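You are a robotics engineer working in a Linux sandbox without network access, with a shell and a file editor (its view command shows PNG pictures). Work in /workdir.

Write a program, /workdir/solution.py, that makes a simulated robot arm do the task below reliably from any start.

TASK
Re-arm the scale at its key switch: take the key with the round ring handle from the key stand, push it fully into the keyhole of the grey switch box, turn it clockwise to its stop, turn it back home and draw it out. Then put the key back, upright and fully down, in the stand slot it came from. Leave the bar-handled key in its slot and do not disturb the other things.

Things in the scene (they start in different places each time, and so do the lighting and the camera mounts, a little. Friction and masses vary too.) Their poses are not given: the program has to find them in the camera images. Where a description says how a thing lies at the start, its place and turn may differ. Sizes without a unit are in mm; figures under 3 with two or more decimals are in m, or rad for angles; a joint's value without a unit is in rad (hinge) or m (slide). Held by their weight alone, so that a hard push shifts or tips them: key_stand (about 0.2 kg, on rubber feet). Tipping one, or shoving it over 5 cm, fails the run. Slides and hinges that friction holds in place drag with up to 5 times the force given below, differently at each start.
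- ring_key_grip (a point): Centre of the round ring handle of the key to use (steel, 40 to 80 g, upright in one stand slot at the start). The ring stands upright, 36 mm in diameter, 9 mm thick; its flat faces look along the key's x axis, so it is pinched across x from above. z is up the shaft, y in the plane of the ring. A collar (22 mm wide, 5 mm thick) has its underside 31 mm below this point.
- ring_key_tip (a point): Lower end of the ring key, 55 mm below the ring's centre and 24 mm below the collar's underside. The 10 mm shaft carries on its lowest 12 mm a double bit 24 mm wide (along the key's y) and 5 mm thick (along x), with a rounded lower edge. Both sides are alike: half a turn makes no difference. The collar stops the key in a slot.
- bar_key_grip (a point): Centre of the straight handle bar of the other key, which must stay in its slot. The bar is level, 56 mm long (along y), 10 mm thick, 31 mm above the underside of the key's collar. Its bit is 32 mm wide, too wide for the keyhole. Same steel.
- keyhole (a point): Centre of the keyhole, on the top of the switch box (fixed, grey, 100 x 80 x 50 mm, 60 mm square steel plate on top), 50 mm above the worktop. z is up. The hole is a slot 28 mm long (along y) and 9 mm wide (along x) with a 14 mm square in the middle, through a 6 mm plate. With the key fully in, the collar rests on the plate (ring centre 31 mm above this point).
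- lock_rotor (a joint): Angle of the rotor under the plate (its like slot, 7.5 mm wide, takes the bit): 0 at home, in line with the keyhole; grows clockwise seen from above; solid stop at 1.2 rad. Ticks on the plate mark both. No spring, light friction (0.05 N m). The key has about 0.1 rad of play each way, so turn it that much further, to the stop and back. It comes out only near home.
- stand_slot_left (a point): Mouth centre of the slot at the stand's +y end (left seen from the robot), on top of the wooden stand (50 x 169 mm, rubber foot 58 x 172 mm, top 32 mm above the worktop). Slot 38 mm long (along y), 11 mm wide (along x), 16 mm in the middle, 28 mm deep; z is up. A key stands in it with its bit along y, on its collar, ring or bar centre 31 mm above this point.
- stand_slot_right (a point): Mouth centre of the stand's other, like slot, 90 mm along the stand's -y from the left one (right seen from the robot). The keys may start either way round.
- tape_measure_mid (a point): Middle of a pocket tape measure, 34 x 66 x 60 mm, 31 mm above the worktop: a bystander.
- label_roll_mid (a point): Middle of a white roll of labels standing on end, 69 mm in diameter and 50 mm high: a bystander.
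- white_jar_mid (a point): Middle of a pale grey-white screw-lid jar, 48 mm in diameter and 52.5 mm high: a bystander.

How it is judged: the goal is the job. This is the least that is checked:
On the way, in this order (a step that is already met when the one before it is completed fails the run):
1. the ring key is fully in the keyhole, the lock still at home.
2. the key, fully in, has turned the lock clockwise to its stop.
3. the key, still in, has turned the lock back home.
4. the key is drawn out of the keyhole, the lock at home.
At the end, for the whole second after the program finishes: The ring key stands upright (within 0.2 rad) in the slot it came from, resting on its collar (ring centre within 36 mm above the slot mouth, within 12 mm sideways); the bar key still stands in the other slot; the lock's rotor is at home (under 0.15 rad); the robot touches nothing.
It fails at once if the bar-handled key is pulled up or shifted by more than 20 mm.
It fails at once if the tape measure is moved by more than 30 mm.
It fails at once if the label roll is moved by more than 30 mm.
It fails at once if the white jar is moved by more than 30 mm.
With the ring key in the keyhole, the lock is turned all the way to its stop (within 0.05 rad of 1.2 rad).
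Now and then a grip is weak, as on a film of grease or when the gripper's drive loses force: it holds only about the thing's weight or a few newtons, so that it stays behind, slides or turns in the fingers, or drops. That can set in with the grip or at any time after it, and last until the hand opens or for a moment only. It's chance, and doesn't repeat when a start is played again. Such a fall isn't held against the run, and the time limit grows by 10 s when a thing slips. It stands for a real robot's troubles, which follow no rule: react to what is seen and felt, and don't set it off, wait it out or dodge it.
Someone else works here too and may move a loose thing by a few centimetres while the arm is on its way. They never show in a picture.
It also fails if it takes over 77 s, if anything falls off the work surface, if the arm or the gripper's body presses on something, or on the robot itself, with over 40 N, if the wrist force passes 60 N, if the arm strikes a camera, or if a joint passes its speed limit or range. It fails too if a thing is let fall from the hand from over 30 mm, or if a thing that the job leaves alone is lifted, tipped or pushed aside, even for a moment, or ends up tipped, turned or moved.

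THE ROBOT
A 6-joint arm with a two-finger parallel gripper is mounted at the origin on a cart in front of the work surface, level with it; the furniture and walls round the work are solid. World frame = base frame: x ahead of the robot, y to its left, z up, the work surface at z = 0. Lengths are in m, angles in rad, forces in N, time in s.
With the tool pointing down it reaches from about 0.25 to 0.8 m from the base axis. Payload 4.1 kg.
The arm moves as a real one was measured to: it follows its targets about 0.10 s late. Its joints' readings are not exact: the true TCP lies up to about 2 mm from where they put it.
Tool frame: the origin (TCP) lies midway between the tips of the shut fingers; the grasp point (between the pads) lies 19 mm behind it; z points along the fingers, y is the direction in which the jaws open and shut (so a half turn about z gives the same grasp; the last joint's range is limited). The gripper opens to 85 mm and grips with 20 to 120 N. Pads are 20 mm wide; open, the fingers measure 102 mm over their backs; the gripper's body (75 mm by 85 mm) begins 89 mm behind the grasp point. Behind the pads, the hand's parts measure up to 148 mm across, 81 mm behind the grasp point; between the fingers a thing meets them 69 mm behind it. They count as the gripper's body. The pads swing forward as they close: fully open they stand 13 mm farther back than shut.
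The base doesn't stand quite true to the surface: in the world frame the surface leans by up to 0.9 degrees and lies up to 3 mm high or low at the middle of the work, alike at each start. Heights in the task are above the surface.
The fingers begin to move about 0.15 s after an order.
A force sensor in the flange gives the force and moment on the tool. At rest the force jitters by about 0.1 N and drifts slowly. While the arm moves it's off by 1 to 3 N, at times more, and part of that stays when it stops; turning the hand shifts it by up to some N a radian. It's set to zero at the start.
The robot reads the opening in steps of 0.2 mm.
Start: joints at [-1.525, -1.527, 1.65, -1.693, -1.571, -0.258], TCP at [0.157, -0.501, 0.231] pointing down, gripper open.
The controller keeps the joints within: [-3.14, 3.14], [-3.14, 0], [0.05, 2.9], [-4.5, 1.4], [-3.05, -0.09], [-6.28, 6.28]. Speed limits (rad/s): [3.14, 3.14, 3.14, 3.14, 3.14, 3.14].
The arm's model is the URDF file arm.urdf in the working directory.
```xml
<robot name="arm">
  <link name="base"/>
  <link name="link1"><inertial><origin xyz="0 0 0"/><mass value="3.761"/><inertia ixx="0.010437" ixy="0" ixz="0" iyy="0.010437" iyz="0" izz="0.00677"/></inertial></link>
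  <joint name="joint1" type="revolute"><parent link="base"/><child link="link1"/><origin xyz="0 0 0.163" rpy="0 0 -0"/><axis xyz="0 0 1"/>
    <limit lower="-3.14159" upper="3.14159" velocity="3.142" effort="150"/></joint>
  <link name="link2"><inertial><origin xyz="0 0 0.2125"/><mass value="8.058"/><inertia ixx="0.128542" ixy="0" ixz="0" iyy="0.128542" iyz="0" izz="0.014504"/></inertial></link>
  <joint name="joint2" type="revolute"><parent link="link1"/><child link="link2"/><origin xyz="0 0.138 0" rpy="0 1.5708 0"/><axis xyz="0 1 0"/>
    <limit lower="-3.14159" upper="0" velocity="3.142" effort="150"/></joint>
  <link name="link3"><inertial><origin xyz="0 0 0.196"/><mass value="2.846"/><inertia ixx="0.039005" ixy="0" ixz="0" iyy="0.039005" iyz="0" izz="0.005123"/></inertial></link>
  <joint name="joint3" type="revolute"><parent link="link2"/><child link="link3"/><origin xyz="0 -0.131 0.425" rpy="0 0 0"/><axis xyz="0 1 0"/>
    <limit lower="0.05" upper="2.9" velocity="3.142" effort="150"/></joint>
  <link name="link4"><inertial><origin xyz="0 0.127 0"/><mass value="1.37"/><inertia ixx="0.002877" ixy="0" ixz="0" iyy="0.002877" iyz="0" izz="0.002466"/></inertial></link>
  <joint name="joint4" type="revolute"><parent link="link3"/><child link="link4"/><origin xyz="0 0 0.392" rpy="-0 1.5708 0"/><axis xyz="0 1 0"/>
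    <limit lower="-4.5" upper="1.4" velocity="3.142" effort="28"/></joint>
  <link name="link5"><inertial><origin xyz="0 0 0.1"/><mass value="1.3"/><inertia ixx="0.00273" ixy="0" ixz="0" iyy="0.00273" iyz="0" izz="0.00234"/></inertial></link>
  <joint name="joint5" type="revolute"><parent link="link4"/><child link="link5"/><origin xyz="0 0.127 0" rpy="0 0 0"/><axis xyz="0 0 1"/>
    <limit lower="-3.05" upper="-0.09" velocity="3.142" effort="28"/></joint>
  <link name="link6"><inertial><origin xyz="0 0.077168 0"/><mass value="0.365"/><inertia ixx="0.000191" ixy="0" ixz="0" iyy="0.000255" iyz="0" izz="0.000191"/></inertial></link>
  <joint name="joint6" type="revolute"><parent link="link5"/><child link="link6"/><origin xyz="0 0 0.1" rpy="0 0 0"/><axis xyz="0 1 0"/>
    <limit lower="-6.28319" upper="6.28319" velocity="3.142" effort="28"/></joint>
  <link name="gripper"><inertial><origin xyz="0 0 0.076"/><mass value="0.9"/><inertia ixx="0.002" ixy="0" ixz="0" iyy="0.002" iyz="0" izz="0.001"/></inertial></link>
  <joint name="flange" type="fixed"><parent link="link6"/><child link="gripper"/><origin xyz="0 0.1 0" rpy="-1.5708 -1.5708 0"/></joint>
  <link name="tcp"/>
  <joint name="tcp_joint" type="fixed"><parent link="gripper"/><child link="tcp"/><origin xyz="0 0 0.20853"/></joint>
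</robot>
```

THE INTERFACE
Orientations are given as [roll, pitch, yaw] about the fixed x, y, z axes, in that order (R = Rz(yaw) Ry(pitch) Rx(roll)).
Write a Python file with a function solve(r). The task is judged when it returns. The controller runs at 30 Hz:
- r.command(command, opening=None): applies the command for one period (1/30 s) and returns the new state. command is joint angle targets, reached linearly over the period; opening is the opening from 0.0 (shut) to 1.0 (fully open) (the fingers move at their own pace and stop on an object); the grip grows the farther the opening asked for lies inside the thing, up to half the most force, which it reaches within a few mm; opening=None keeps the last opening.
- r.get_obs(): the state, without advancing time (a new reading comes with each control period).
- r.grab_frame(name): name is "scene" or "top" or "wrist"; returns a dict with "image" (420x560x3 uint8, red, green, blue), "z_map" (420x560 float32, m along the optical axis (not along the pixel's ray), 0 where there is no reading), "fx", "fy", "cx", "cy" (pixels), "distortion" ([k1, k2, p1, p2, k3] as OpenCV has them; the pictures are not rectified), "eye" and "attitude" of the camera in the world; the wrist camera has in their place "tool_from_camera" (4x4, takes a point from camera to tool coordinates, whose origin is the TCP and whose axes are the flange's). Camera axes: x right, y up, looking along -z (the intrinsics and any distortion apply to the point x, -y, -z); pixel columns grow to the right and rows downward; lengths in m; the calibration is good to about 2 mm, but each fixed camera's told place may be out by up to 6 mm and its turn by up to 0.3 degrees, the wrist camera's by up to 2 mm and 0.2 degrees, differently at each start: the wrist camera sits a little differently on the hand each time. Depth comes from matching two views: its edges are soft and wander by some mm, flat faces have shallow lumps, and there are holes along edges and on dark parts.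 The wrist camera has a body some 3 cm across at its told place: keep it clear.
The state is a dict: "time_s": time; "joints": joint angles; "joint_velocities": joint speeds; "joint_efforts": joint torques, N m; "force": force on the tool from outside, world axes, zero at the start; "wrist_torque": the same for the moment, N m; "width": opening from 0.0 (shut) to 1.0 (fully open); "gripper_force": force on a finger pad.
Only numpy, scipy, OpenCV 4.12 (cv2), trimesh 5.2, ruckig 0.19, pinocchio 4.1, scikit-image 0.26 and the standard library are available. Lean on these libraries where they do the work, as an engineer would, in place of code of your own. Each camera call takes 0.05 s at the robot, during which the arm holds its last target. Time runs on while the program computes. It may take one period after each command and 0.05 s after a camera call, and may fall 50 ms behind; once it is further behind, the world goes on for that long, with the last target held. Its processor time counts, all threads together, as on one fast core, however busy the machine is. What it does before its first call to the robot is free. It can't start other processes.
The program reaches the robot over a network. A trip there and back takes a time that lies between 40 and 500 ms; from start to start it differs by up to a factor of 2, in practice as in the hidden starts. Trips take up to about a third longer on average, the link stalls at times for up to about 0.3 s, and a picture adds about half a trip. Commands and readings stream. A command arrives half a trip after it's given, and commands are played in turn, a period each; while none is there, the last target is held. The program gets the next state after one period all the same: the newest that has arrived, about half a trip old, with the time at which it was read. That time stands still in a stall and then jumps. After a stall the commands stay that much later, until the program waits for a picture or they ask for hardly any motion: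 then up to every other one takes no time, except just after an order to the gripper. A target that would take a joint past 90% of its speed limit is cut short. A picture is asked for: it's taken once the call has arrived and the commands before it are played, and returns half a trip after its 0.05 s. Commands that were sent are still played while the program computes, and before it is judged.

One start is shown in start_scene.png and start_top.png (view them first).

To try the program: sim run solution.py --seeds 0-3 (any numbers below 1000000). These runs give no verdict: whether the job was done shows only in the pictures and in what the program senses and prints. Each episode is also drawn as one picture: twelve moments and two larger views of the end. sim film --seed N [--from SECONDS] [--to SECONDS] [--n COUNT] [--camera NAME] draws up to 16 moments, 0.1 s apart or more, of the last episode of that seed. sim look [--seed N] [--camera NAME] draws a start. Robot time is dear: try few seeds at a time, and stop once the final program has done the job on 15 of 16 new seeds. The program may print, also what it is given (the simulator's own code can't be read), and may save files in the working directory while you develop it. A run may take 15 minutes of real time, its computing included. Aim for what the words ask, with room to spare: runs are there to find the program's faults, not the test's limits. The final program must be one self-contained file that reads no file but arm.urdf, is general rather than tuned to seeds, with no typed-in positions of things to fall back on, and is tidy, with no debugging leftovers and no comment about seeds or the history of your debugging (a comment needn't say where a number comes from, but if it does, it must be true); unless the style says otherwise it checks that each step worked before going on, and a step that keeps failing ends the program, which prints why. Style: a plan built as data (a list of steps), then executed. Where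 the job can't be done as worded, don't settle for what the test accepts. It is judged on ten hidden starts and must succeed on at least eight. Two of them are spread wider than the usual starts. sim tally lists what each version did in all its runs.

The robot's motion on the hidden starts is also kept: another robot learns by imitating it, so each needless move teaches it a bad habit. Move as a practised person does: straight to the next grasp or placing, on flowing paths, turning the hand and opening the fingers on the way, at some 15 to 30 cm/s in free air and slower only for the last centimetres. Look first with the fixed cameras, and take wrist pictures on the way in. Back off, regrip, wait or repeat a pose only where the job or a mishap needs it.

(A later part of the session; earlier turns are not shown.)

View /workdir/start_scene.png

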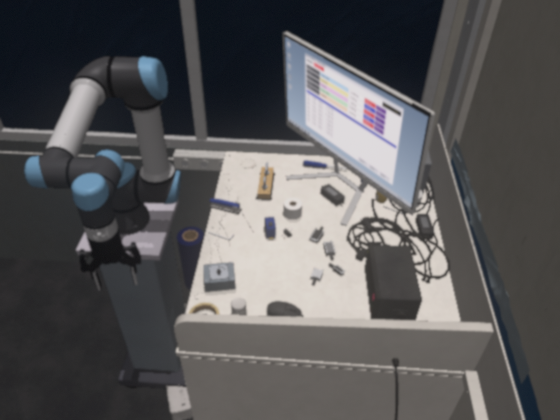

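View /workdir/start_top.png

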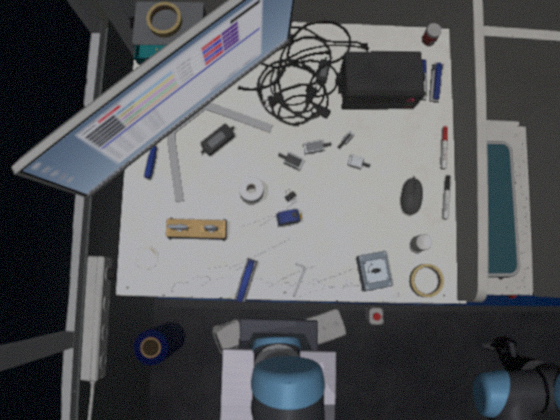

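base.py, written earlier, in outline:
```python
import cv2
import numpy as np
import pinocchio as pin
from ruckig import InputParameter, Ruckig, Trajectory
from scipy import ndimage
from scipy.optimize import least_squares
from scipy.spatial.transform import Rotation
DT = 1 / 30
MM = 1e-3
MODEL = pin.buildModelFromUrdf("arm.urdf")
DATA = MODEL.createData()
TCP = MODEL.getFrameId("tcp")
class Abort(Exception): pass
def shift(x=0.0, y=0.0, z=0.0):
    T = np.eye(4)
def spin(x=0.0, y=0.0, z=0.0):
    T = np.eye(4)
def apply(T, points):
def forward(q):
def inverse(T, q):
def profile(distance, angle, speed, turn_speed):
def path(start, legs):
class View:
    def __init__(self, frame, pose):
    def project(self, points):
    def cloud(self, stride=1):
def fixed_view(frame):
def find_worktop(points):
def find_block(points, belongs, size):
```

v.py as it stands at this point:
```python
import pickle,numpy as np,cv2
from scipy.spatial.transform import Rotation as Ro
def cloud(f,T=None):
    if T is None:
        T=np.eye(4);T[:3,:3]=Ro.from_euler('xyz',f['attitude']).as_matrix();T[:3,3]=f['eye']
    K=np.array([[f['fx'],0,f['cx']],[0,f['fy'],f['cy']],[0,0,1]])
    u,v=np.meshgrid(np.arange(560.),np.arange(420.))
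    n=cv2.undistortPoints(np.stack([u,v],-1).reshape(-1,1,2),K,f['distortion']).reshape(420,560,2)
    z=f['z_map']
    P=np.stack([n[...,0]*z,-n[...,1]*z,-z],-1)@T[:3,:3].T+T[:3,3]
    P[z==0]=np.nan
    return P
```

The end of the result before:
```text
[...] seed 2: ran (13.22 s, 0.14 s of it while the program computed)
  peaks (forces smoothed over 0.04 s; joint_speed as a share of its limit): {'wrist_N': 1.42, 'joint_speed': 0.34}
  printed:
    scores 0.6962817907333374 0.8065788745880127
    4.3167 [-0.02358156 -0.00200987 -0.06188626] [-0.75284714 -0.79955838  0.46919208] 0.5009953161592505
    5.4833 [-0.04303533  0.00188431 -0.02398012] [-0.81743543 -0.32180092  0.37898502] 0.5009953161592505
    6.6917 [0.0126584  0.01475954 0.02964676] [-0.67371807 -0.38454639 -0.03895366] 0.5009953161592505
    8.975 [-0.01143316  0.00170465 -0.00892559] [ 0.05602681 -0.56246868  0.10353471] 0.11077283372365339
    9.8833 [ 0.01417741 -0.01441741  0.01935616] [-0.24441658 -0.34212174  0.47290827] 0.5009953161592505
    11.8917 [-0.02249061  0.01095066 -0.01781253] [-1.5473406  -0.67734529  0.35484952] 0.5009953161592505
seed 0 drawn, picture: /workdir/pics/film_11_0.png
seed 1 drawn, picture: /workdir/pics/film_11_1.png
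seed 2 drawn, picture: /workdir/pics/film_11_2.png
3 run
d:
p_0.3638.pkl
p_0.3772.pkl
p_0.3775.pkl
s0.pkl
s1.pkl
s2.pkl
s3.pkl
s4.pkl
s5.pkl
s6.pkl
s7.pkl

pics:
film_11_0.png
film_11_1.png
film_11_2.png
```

```bash
cd /workdir; mv d/p_0.3775.pkl d/p0.pkl; mv d/p_0.3772.pkl d/p1.pkl; mv d/p_0.3638.pkl d/p2.pkl; cat > t3.py <<'E'
from base import *
from v import cloud
import pickle
rows=[];rows2=[]
for i in range(3):
    o=pickle.load(open(f'd/p{i}.pkl','rb'))
    rows.append(np.vstack([o['pics'][k][0]['image'][...,::-1] for k in (0,1,2,3,4)]))
    c=lambda z,a,b:cv2.applyColorMap(np.clip(np.nan_to_num((z-a)/(b-a))*255,0,255).astype('uint8'),cv2.COLORMAP_TURBO)
    ims=[]
    for f,ob,q in o['pics']:
        P=cloud(f,forward(q)@f['tool_from_camera']); ims.append(c(P[...,2],-.01,.09))
        Q=P.reshape(-1,3);Q=Q[np.isfinite(Q[:,0])]
        T=find_worktop(Q); print(T[:3,2].round(4),apply(T,np.array([.5,0,0]))[2].round(4))
    rows2.append(np.vstack(ims[1:4]))
cv2.imwrite('a.png',np.hstack(rows));cv2.imwrite('b.png',np.hstack(rows2))
E
python3 t3.py
```

View /workdir/a.png

View /workdir/b.png

View /workdir/pics/film_11_0.png

```text
[0.0052 0.0077 1.    ] 0.0039
[0.0052 0.0079 1.    ] 0.0034
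[0.0055 0.0081 1.    ] 0.0036
[0.006  0.0117 0.9999] 0.0046
[0.0061 0.0118 0.9999] 0.0043
[0.0107 0.0154 0.9998] 0.0032
[0.0071 0.0083 0.9999] 0.001
[0.0072 0.0083 0.9999] 0.0007
[0.0078 0.0086 0.9999] 0.001
[0.0067 0.0092 0.9999] 0.0012
[0.0065 0.0092 0.9999] 0.0011
[0.0069 0.0125 0.9999] 0.0006
[0.0087 0.0086 0.9999] -0.0008
[0.0084 0.0084 0.9999] -0.001
[0.0094 0.0098 0.9999] -0.0006
[0.0094 0.011  0.9999] -0.0003
[0.0097 0.0109 0.9999] -0.0002
[0.0104 0.011  0.9999] -0.0004
```

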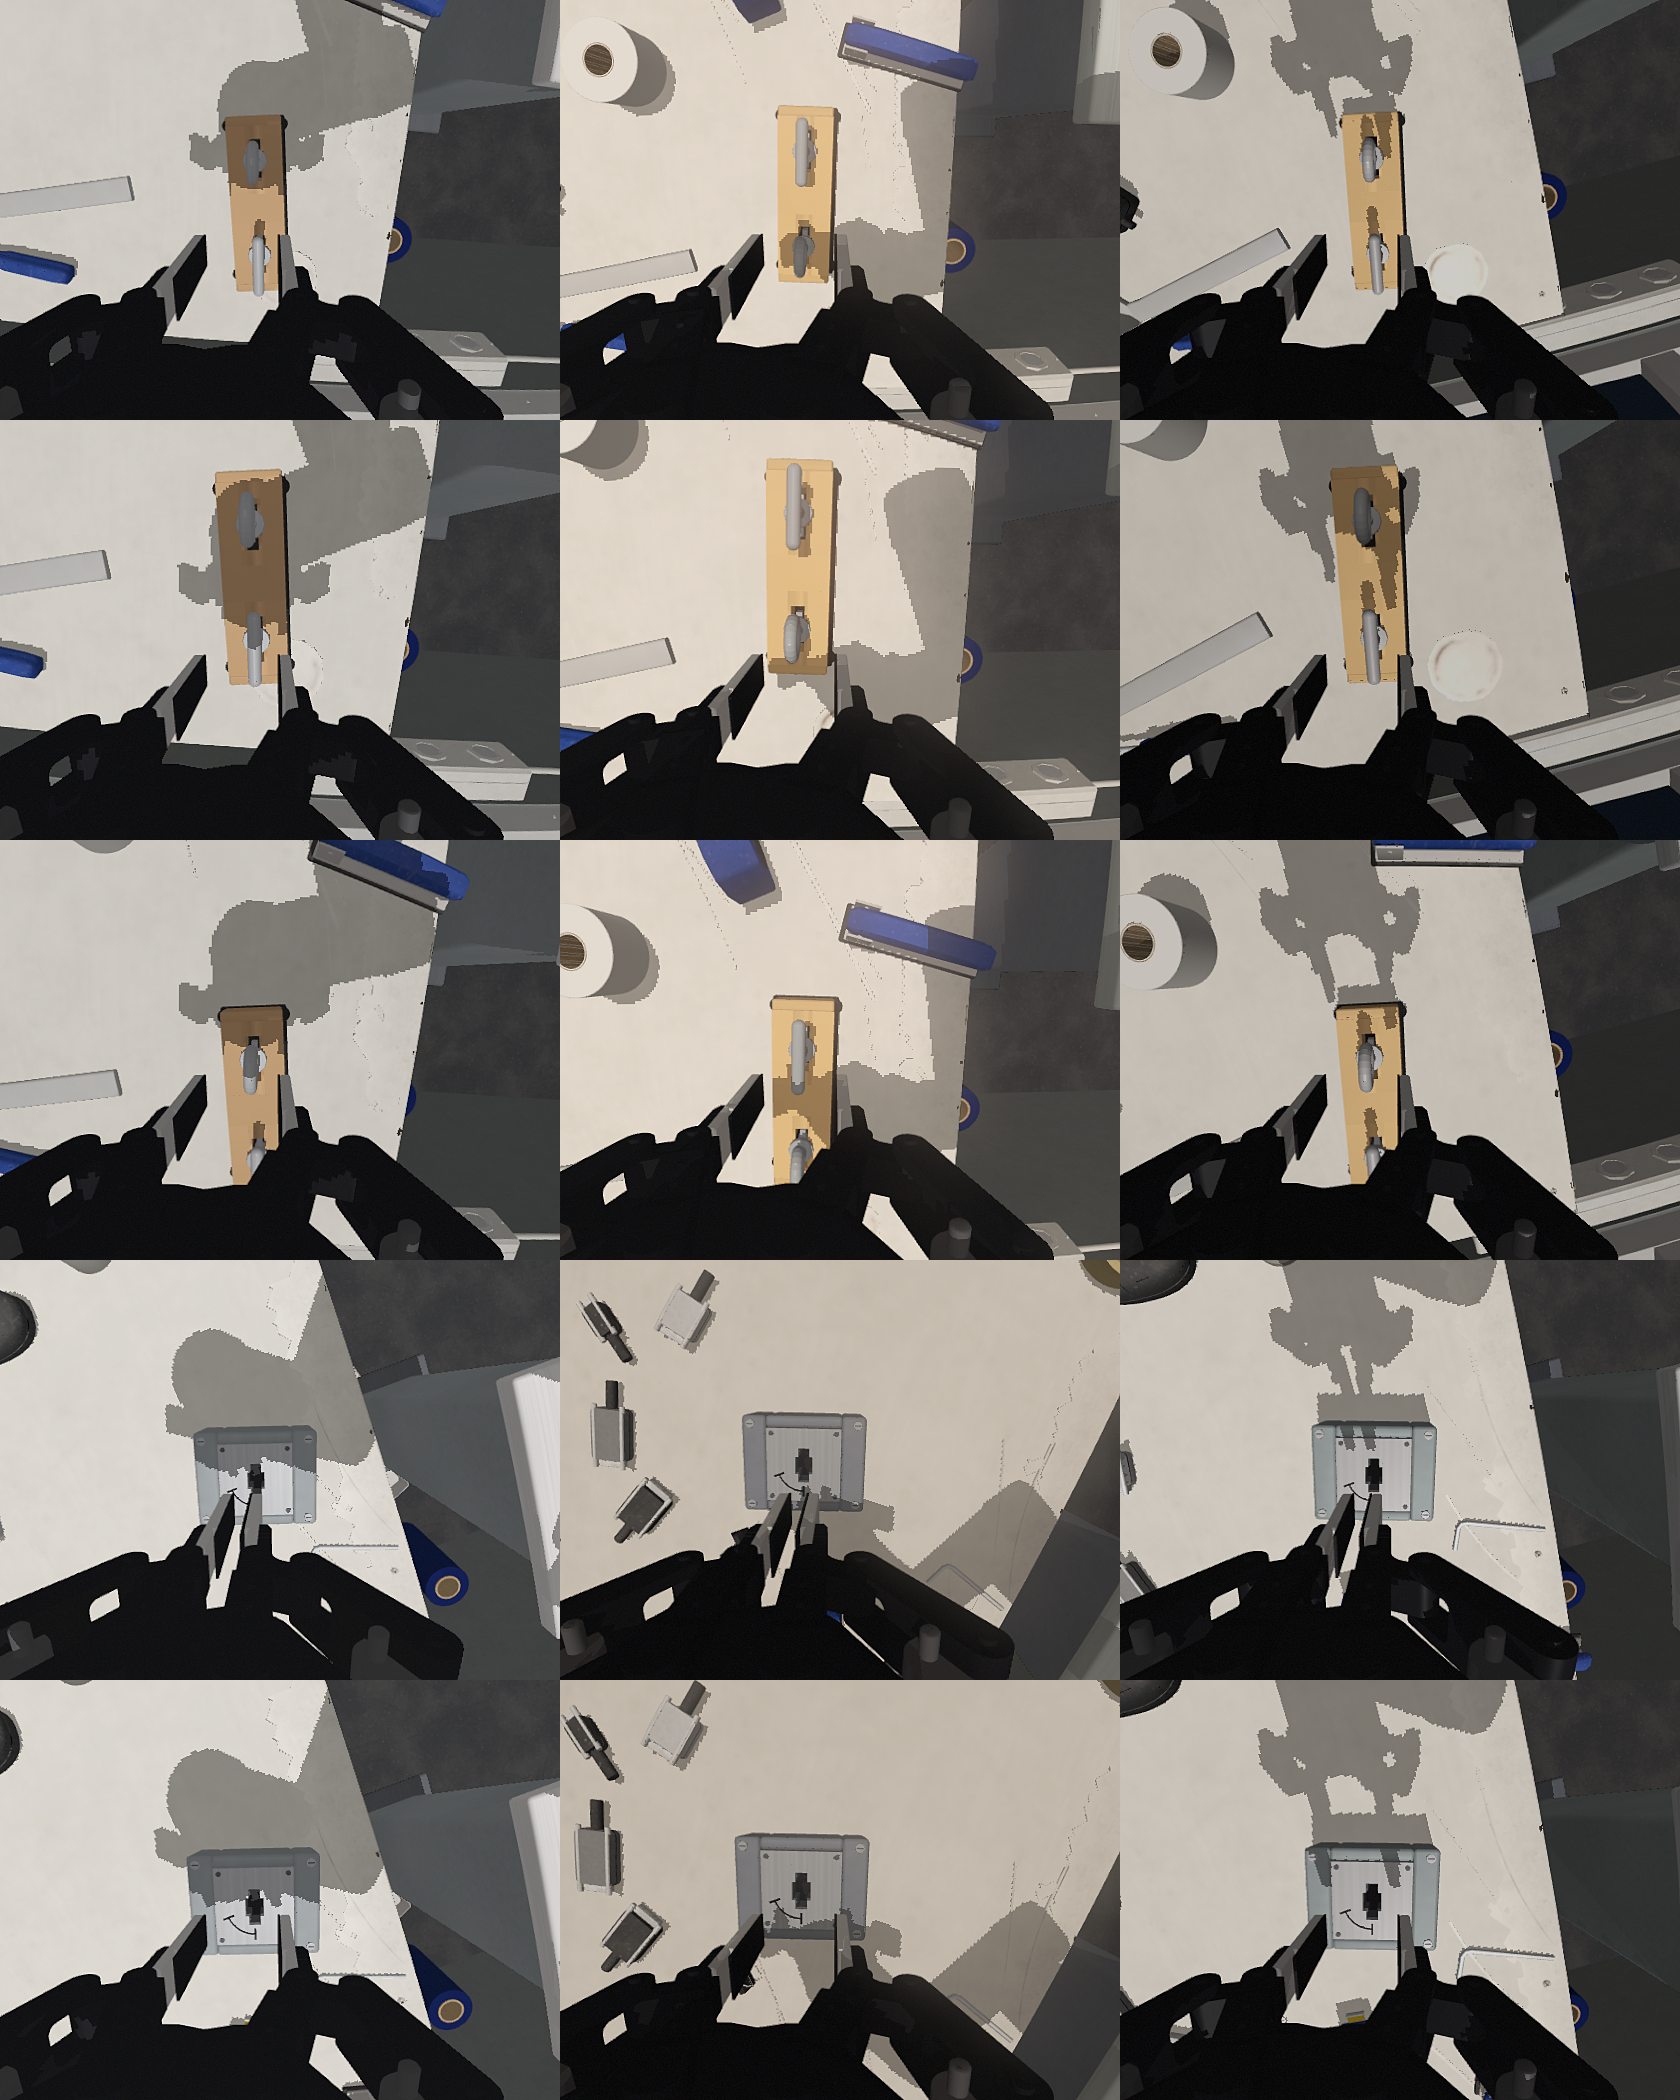

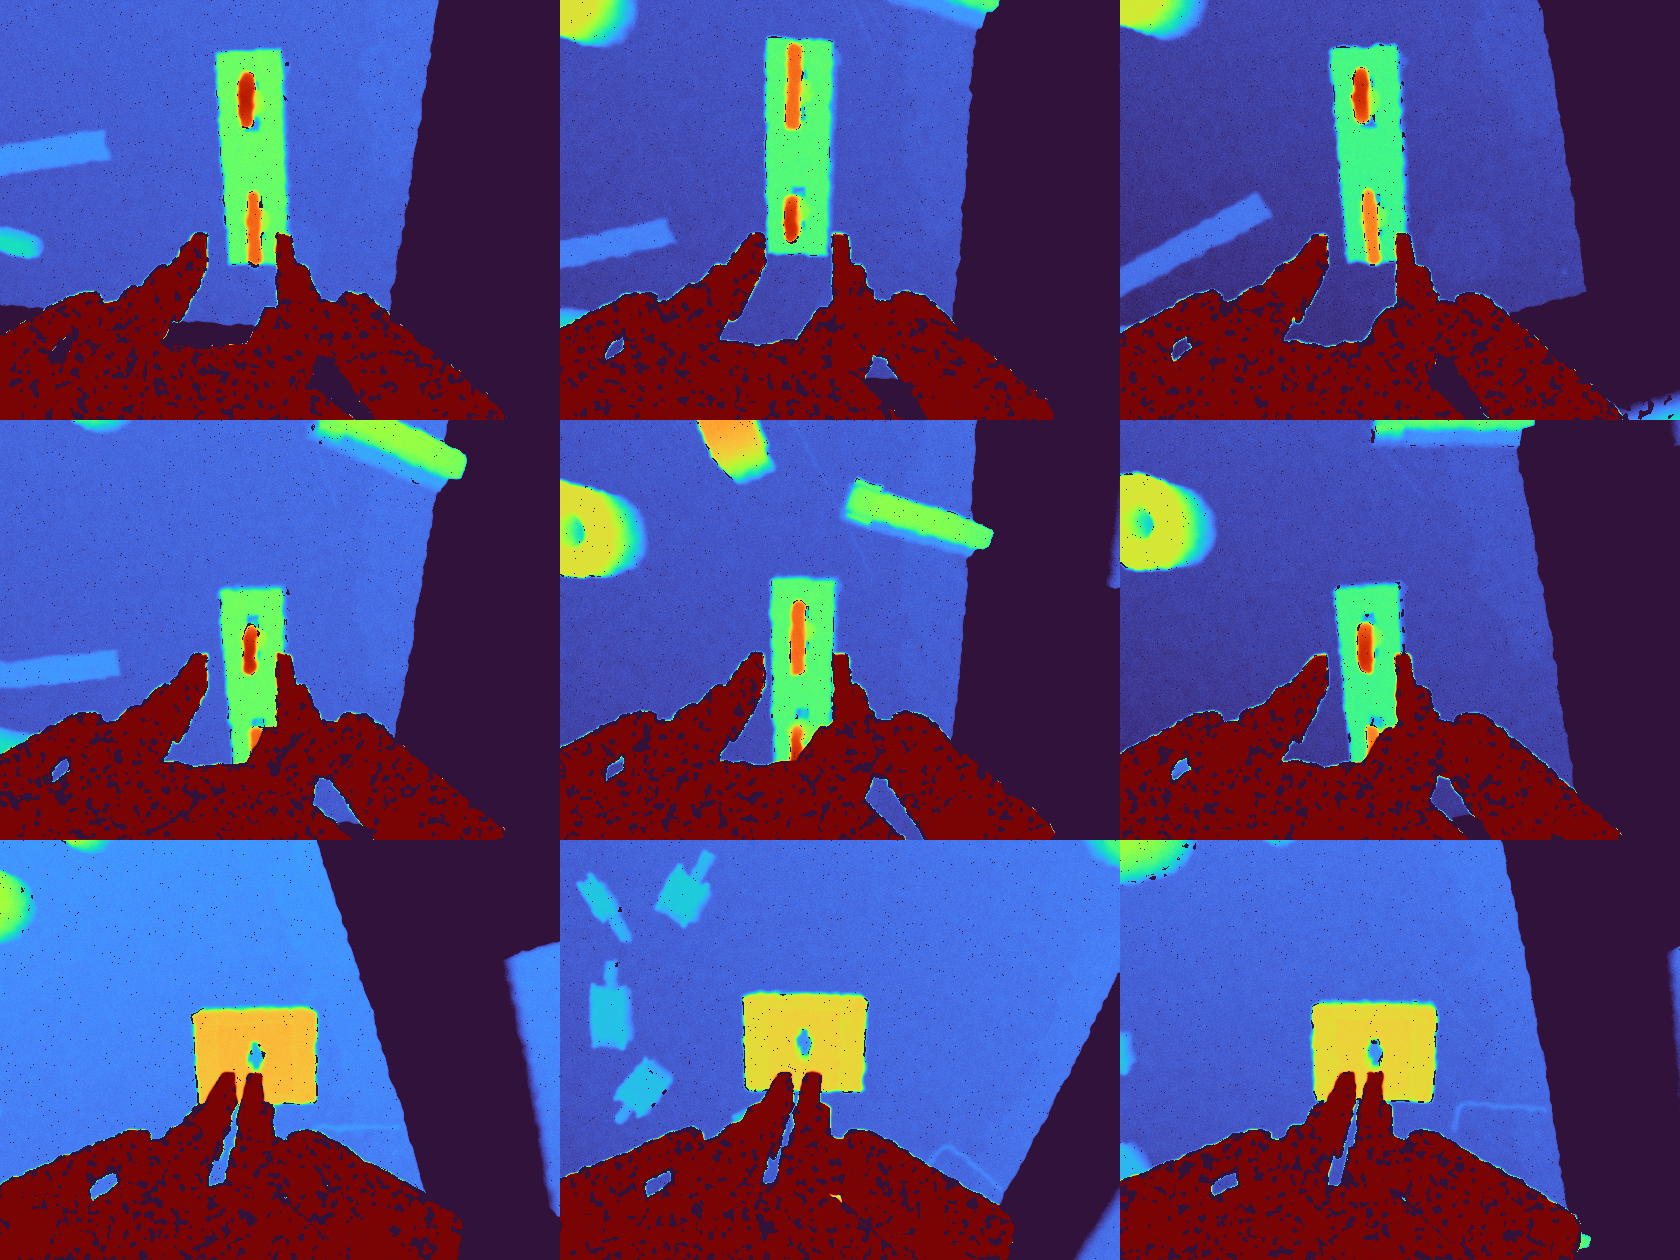

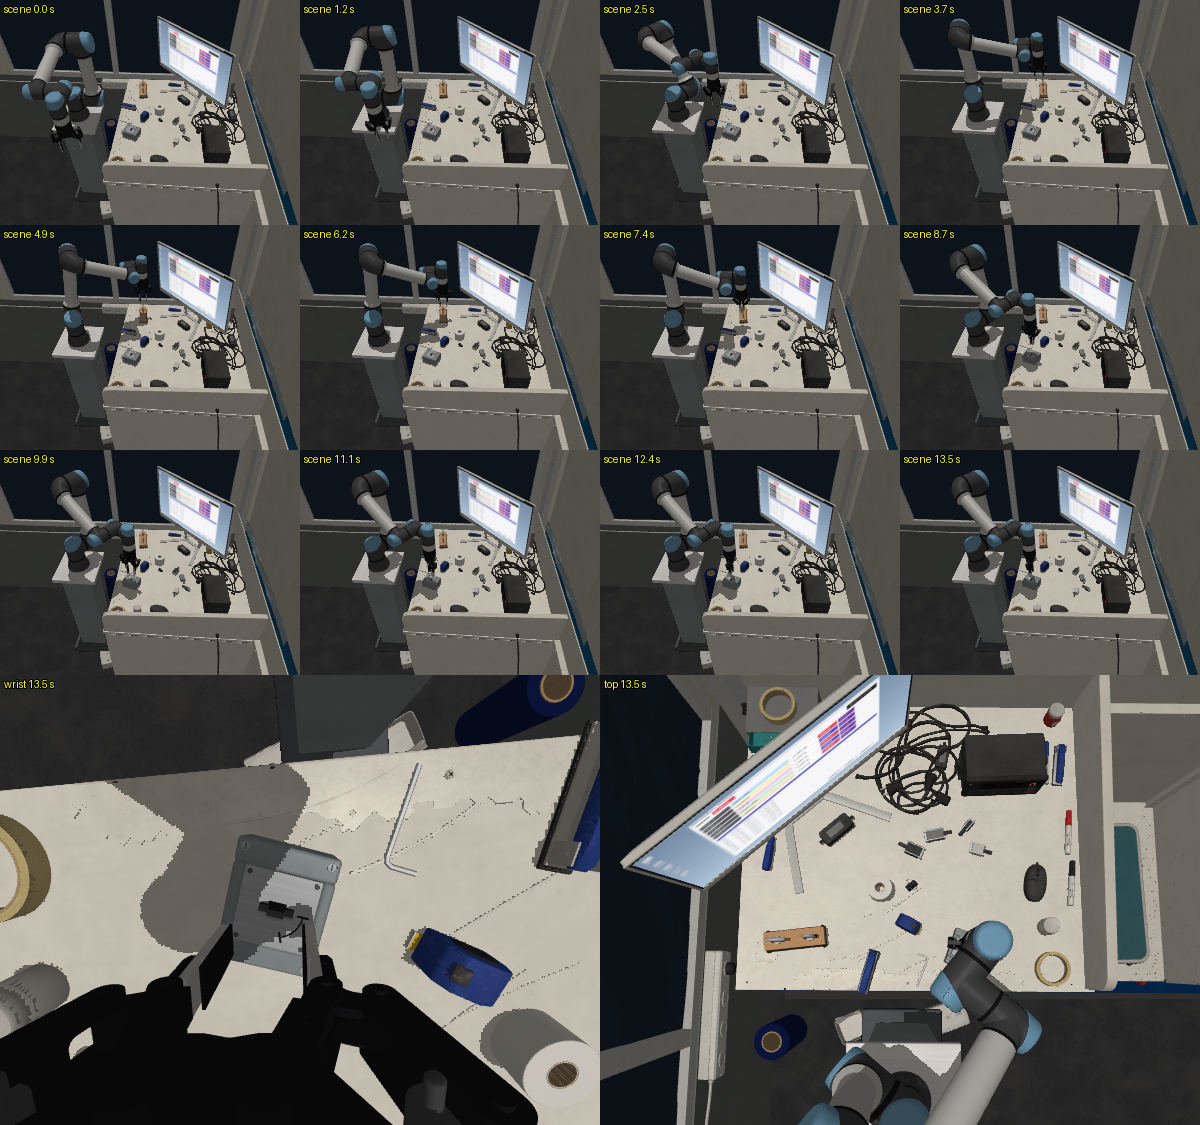

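```bash
cd /workdir; cat > t4.py <<'E'
from base import *
import pickle
rows=[]
for i in range(3):
    o=pickle.load(open(f'd/p{i}.pkl','rb'))
    ims=[]
    for k,(y,x) in ((2,(170,155)),(4,(165,165)),(3,(180,170))):
        f,ob,q=o['pics'][k]
        im=cv2.resize(f['image'][y:y+160,x:x+160,::-1],None,fx=4,fy=4,interpolation=cv2.INTER_CUBIC)
        im=(255*(im/255.)**.7).astype('uint8')
        v=View(f,f['tool_from_camera']); w=ob['width']*.0425
        z0=-.003 if w>.01 else 0
        for s in(-1,1):
          for p in v.project(np.array([[a,s*w,z0+b] for a in(-.011,.011) for b in(0,-.0375)])):
            cv2.circle(im,tuple(np.round((p-[x,y]+.5)*4-.5).astype(int)),2,(0,0,255),-1)
        ims.append(im)
    rows.append(np.hstack(ims))
cv2.imwrite('a.png',np.vstack(rows))
E
python3 t4.py
```

View /workdir/a.png

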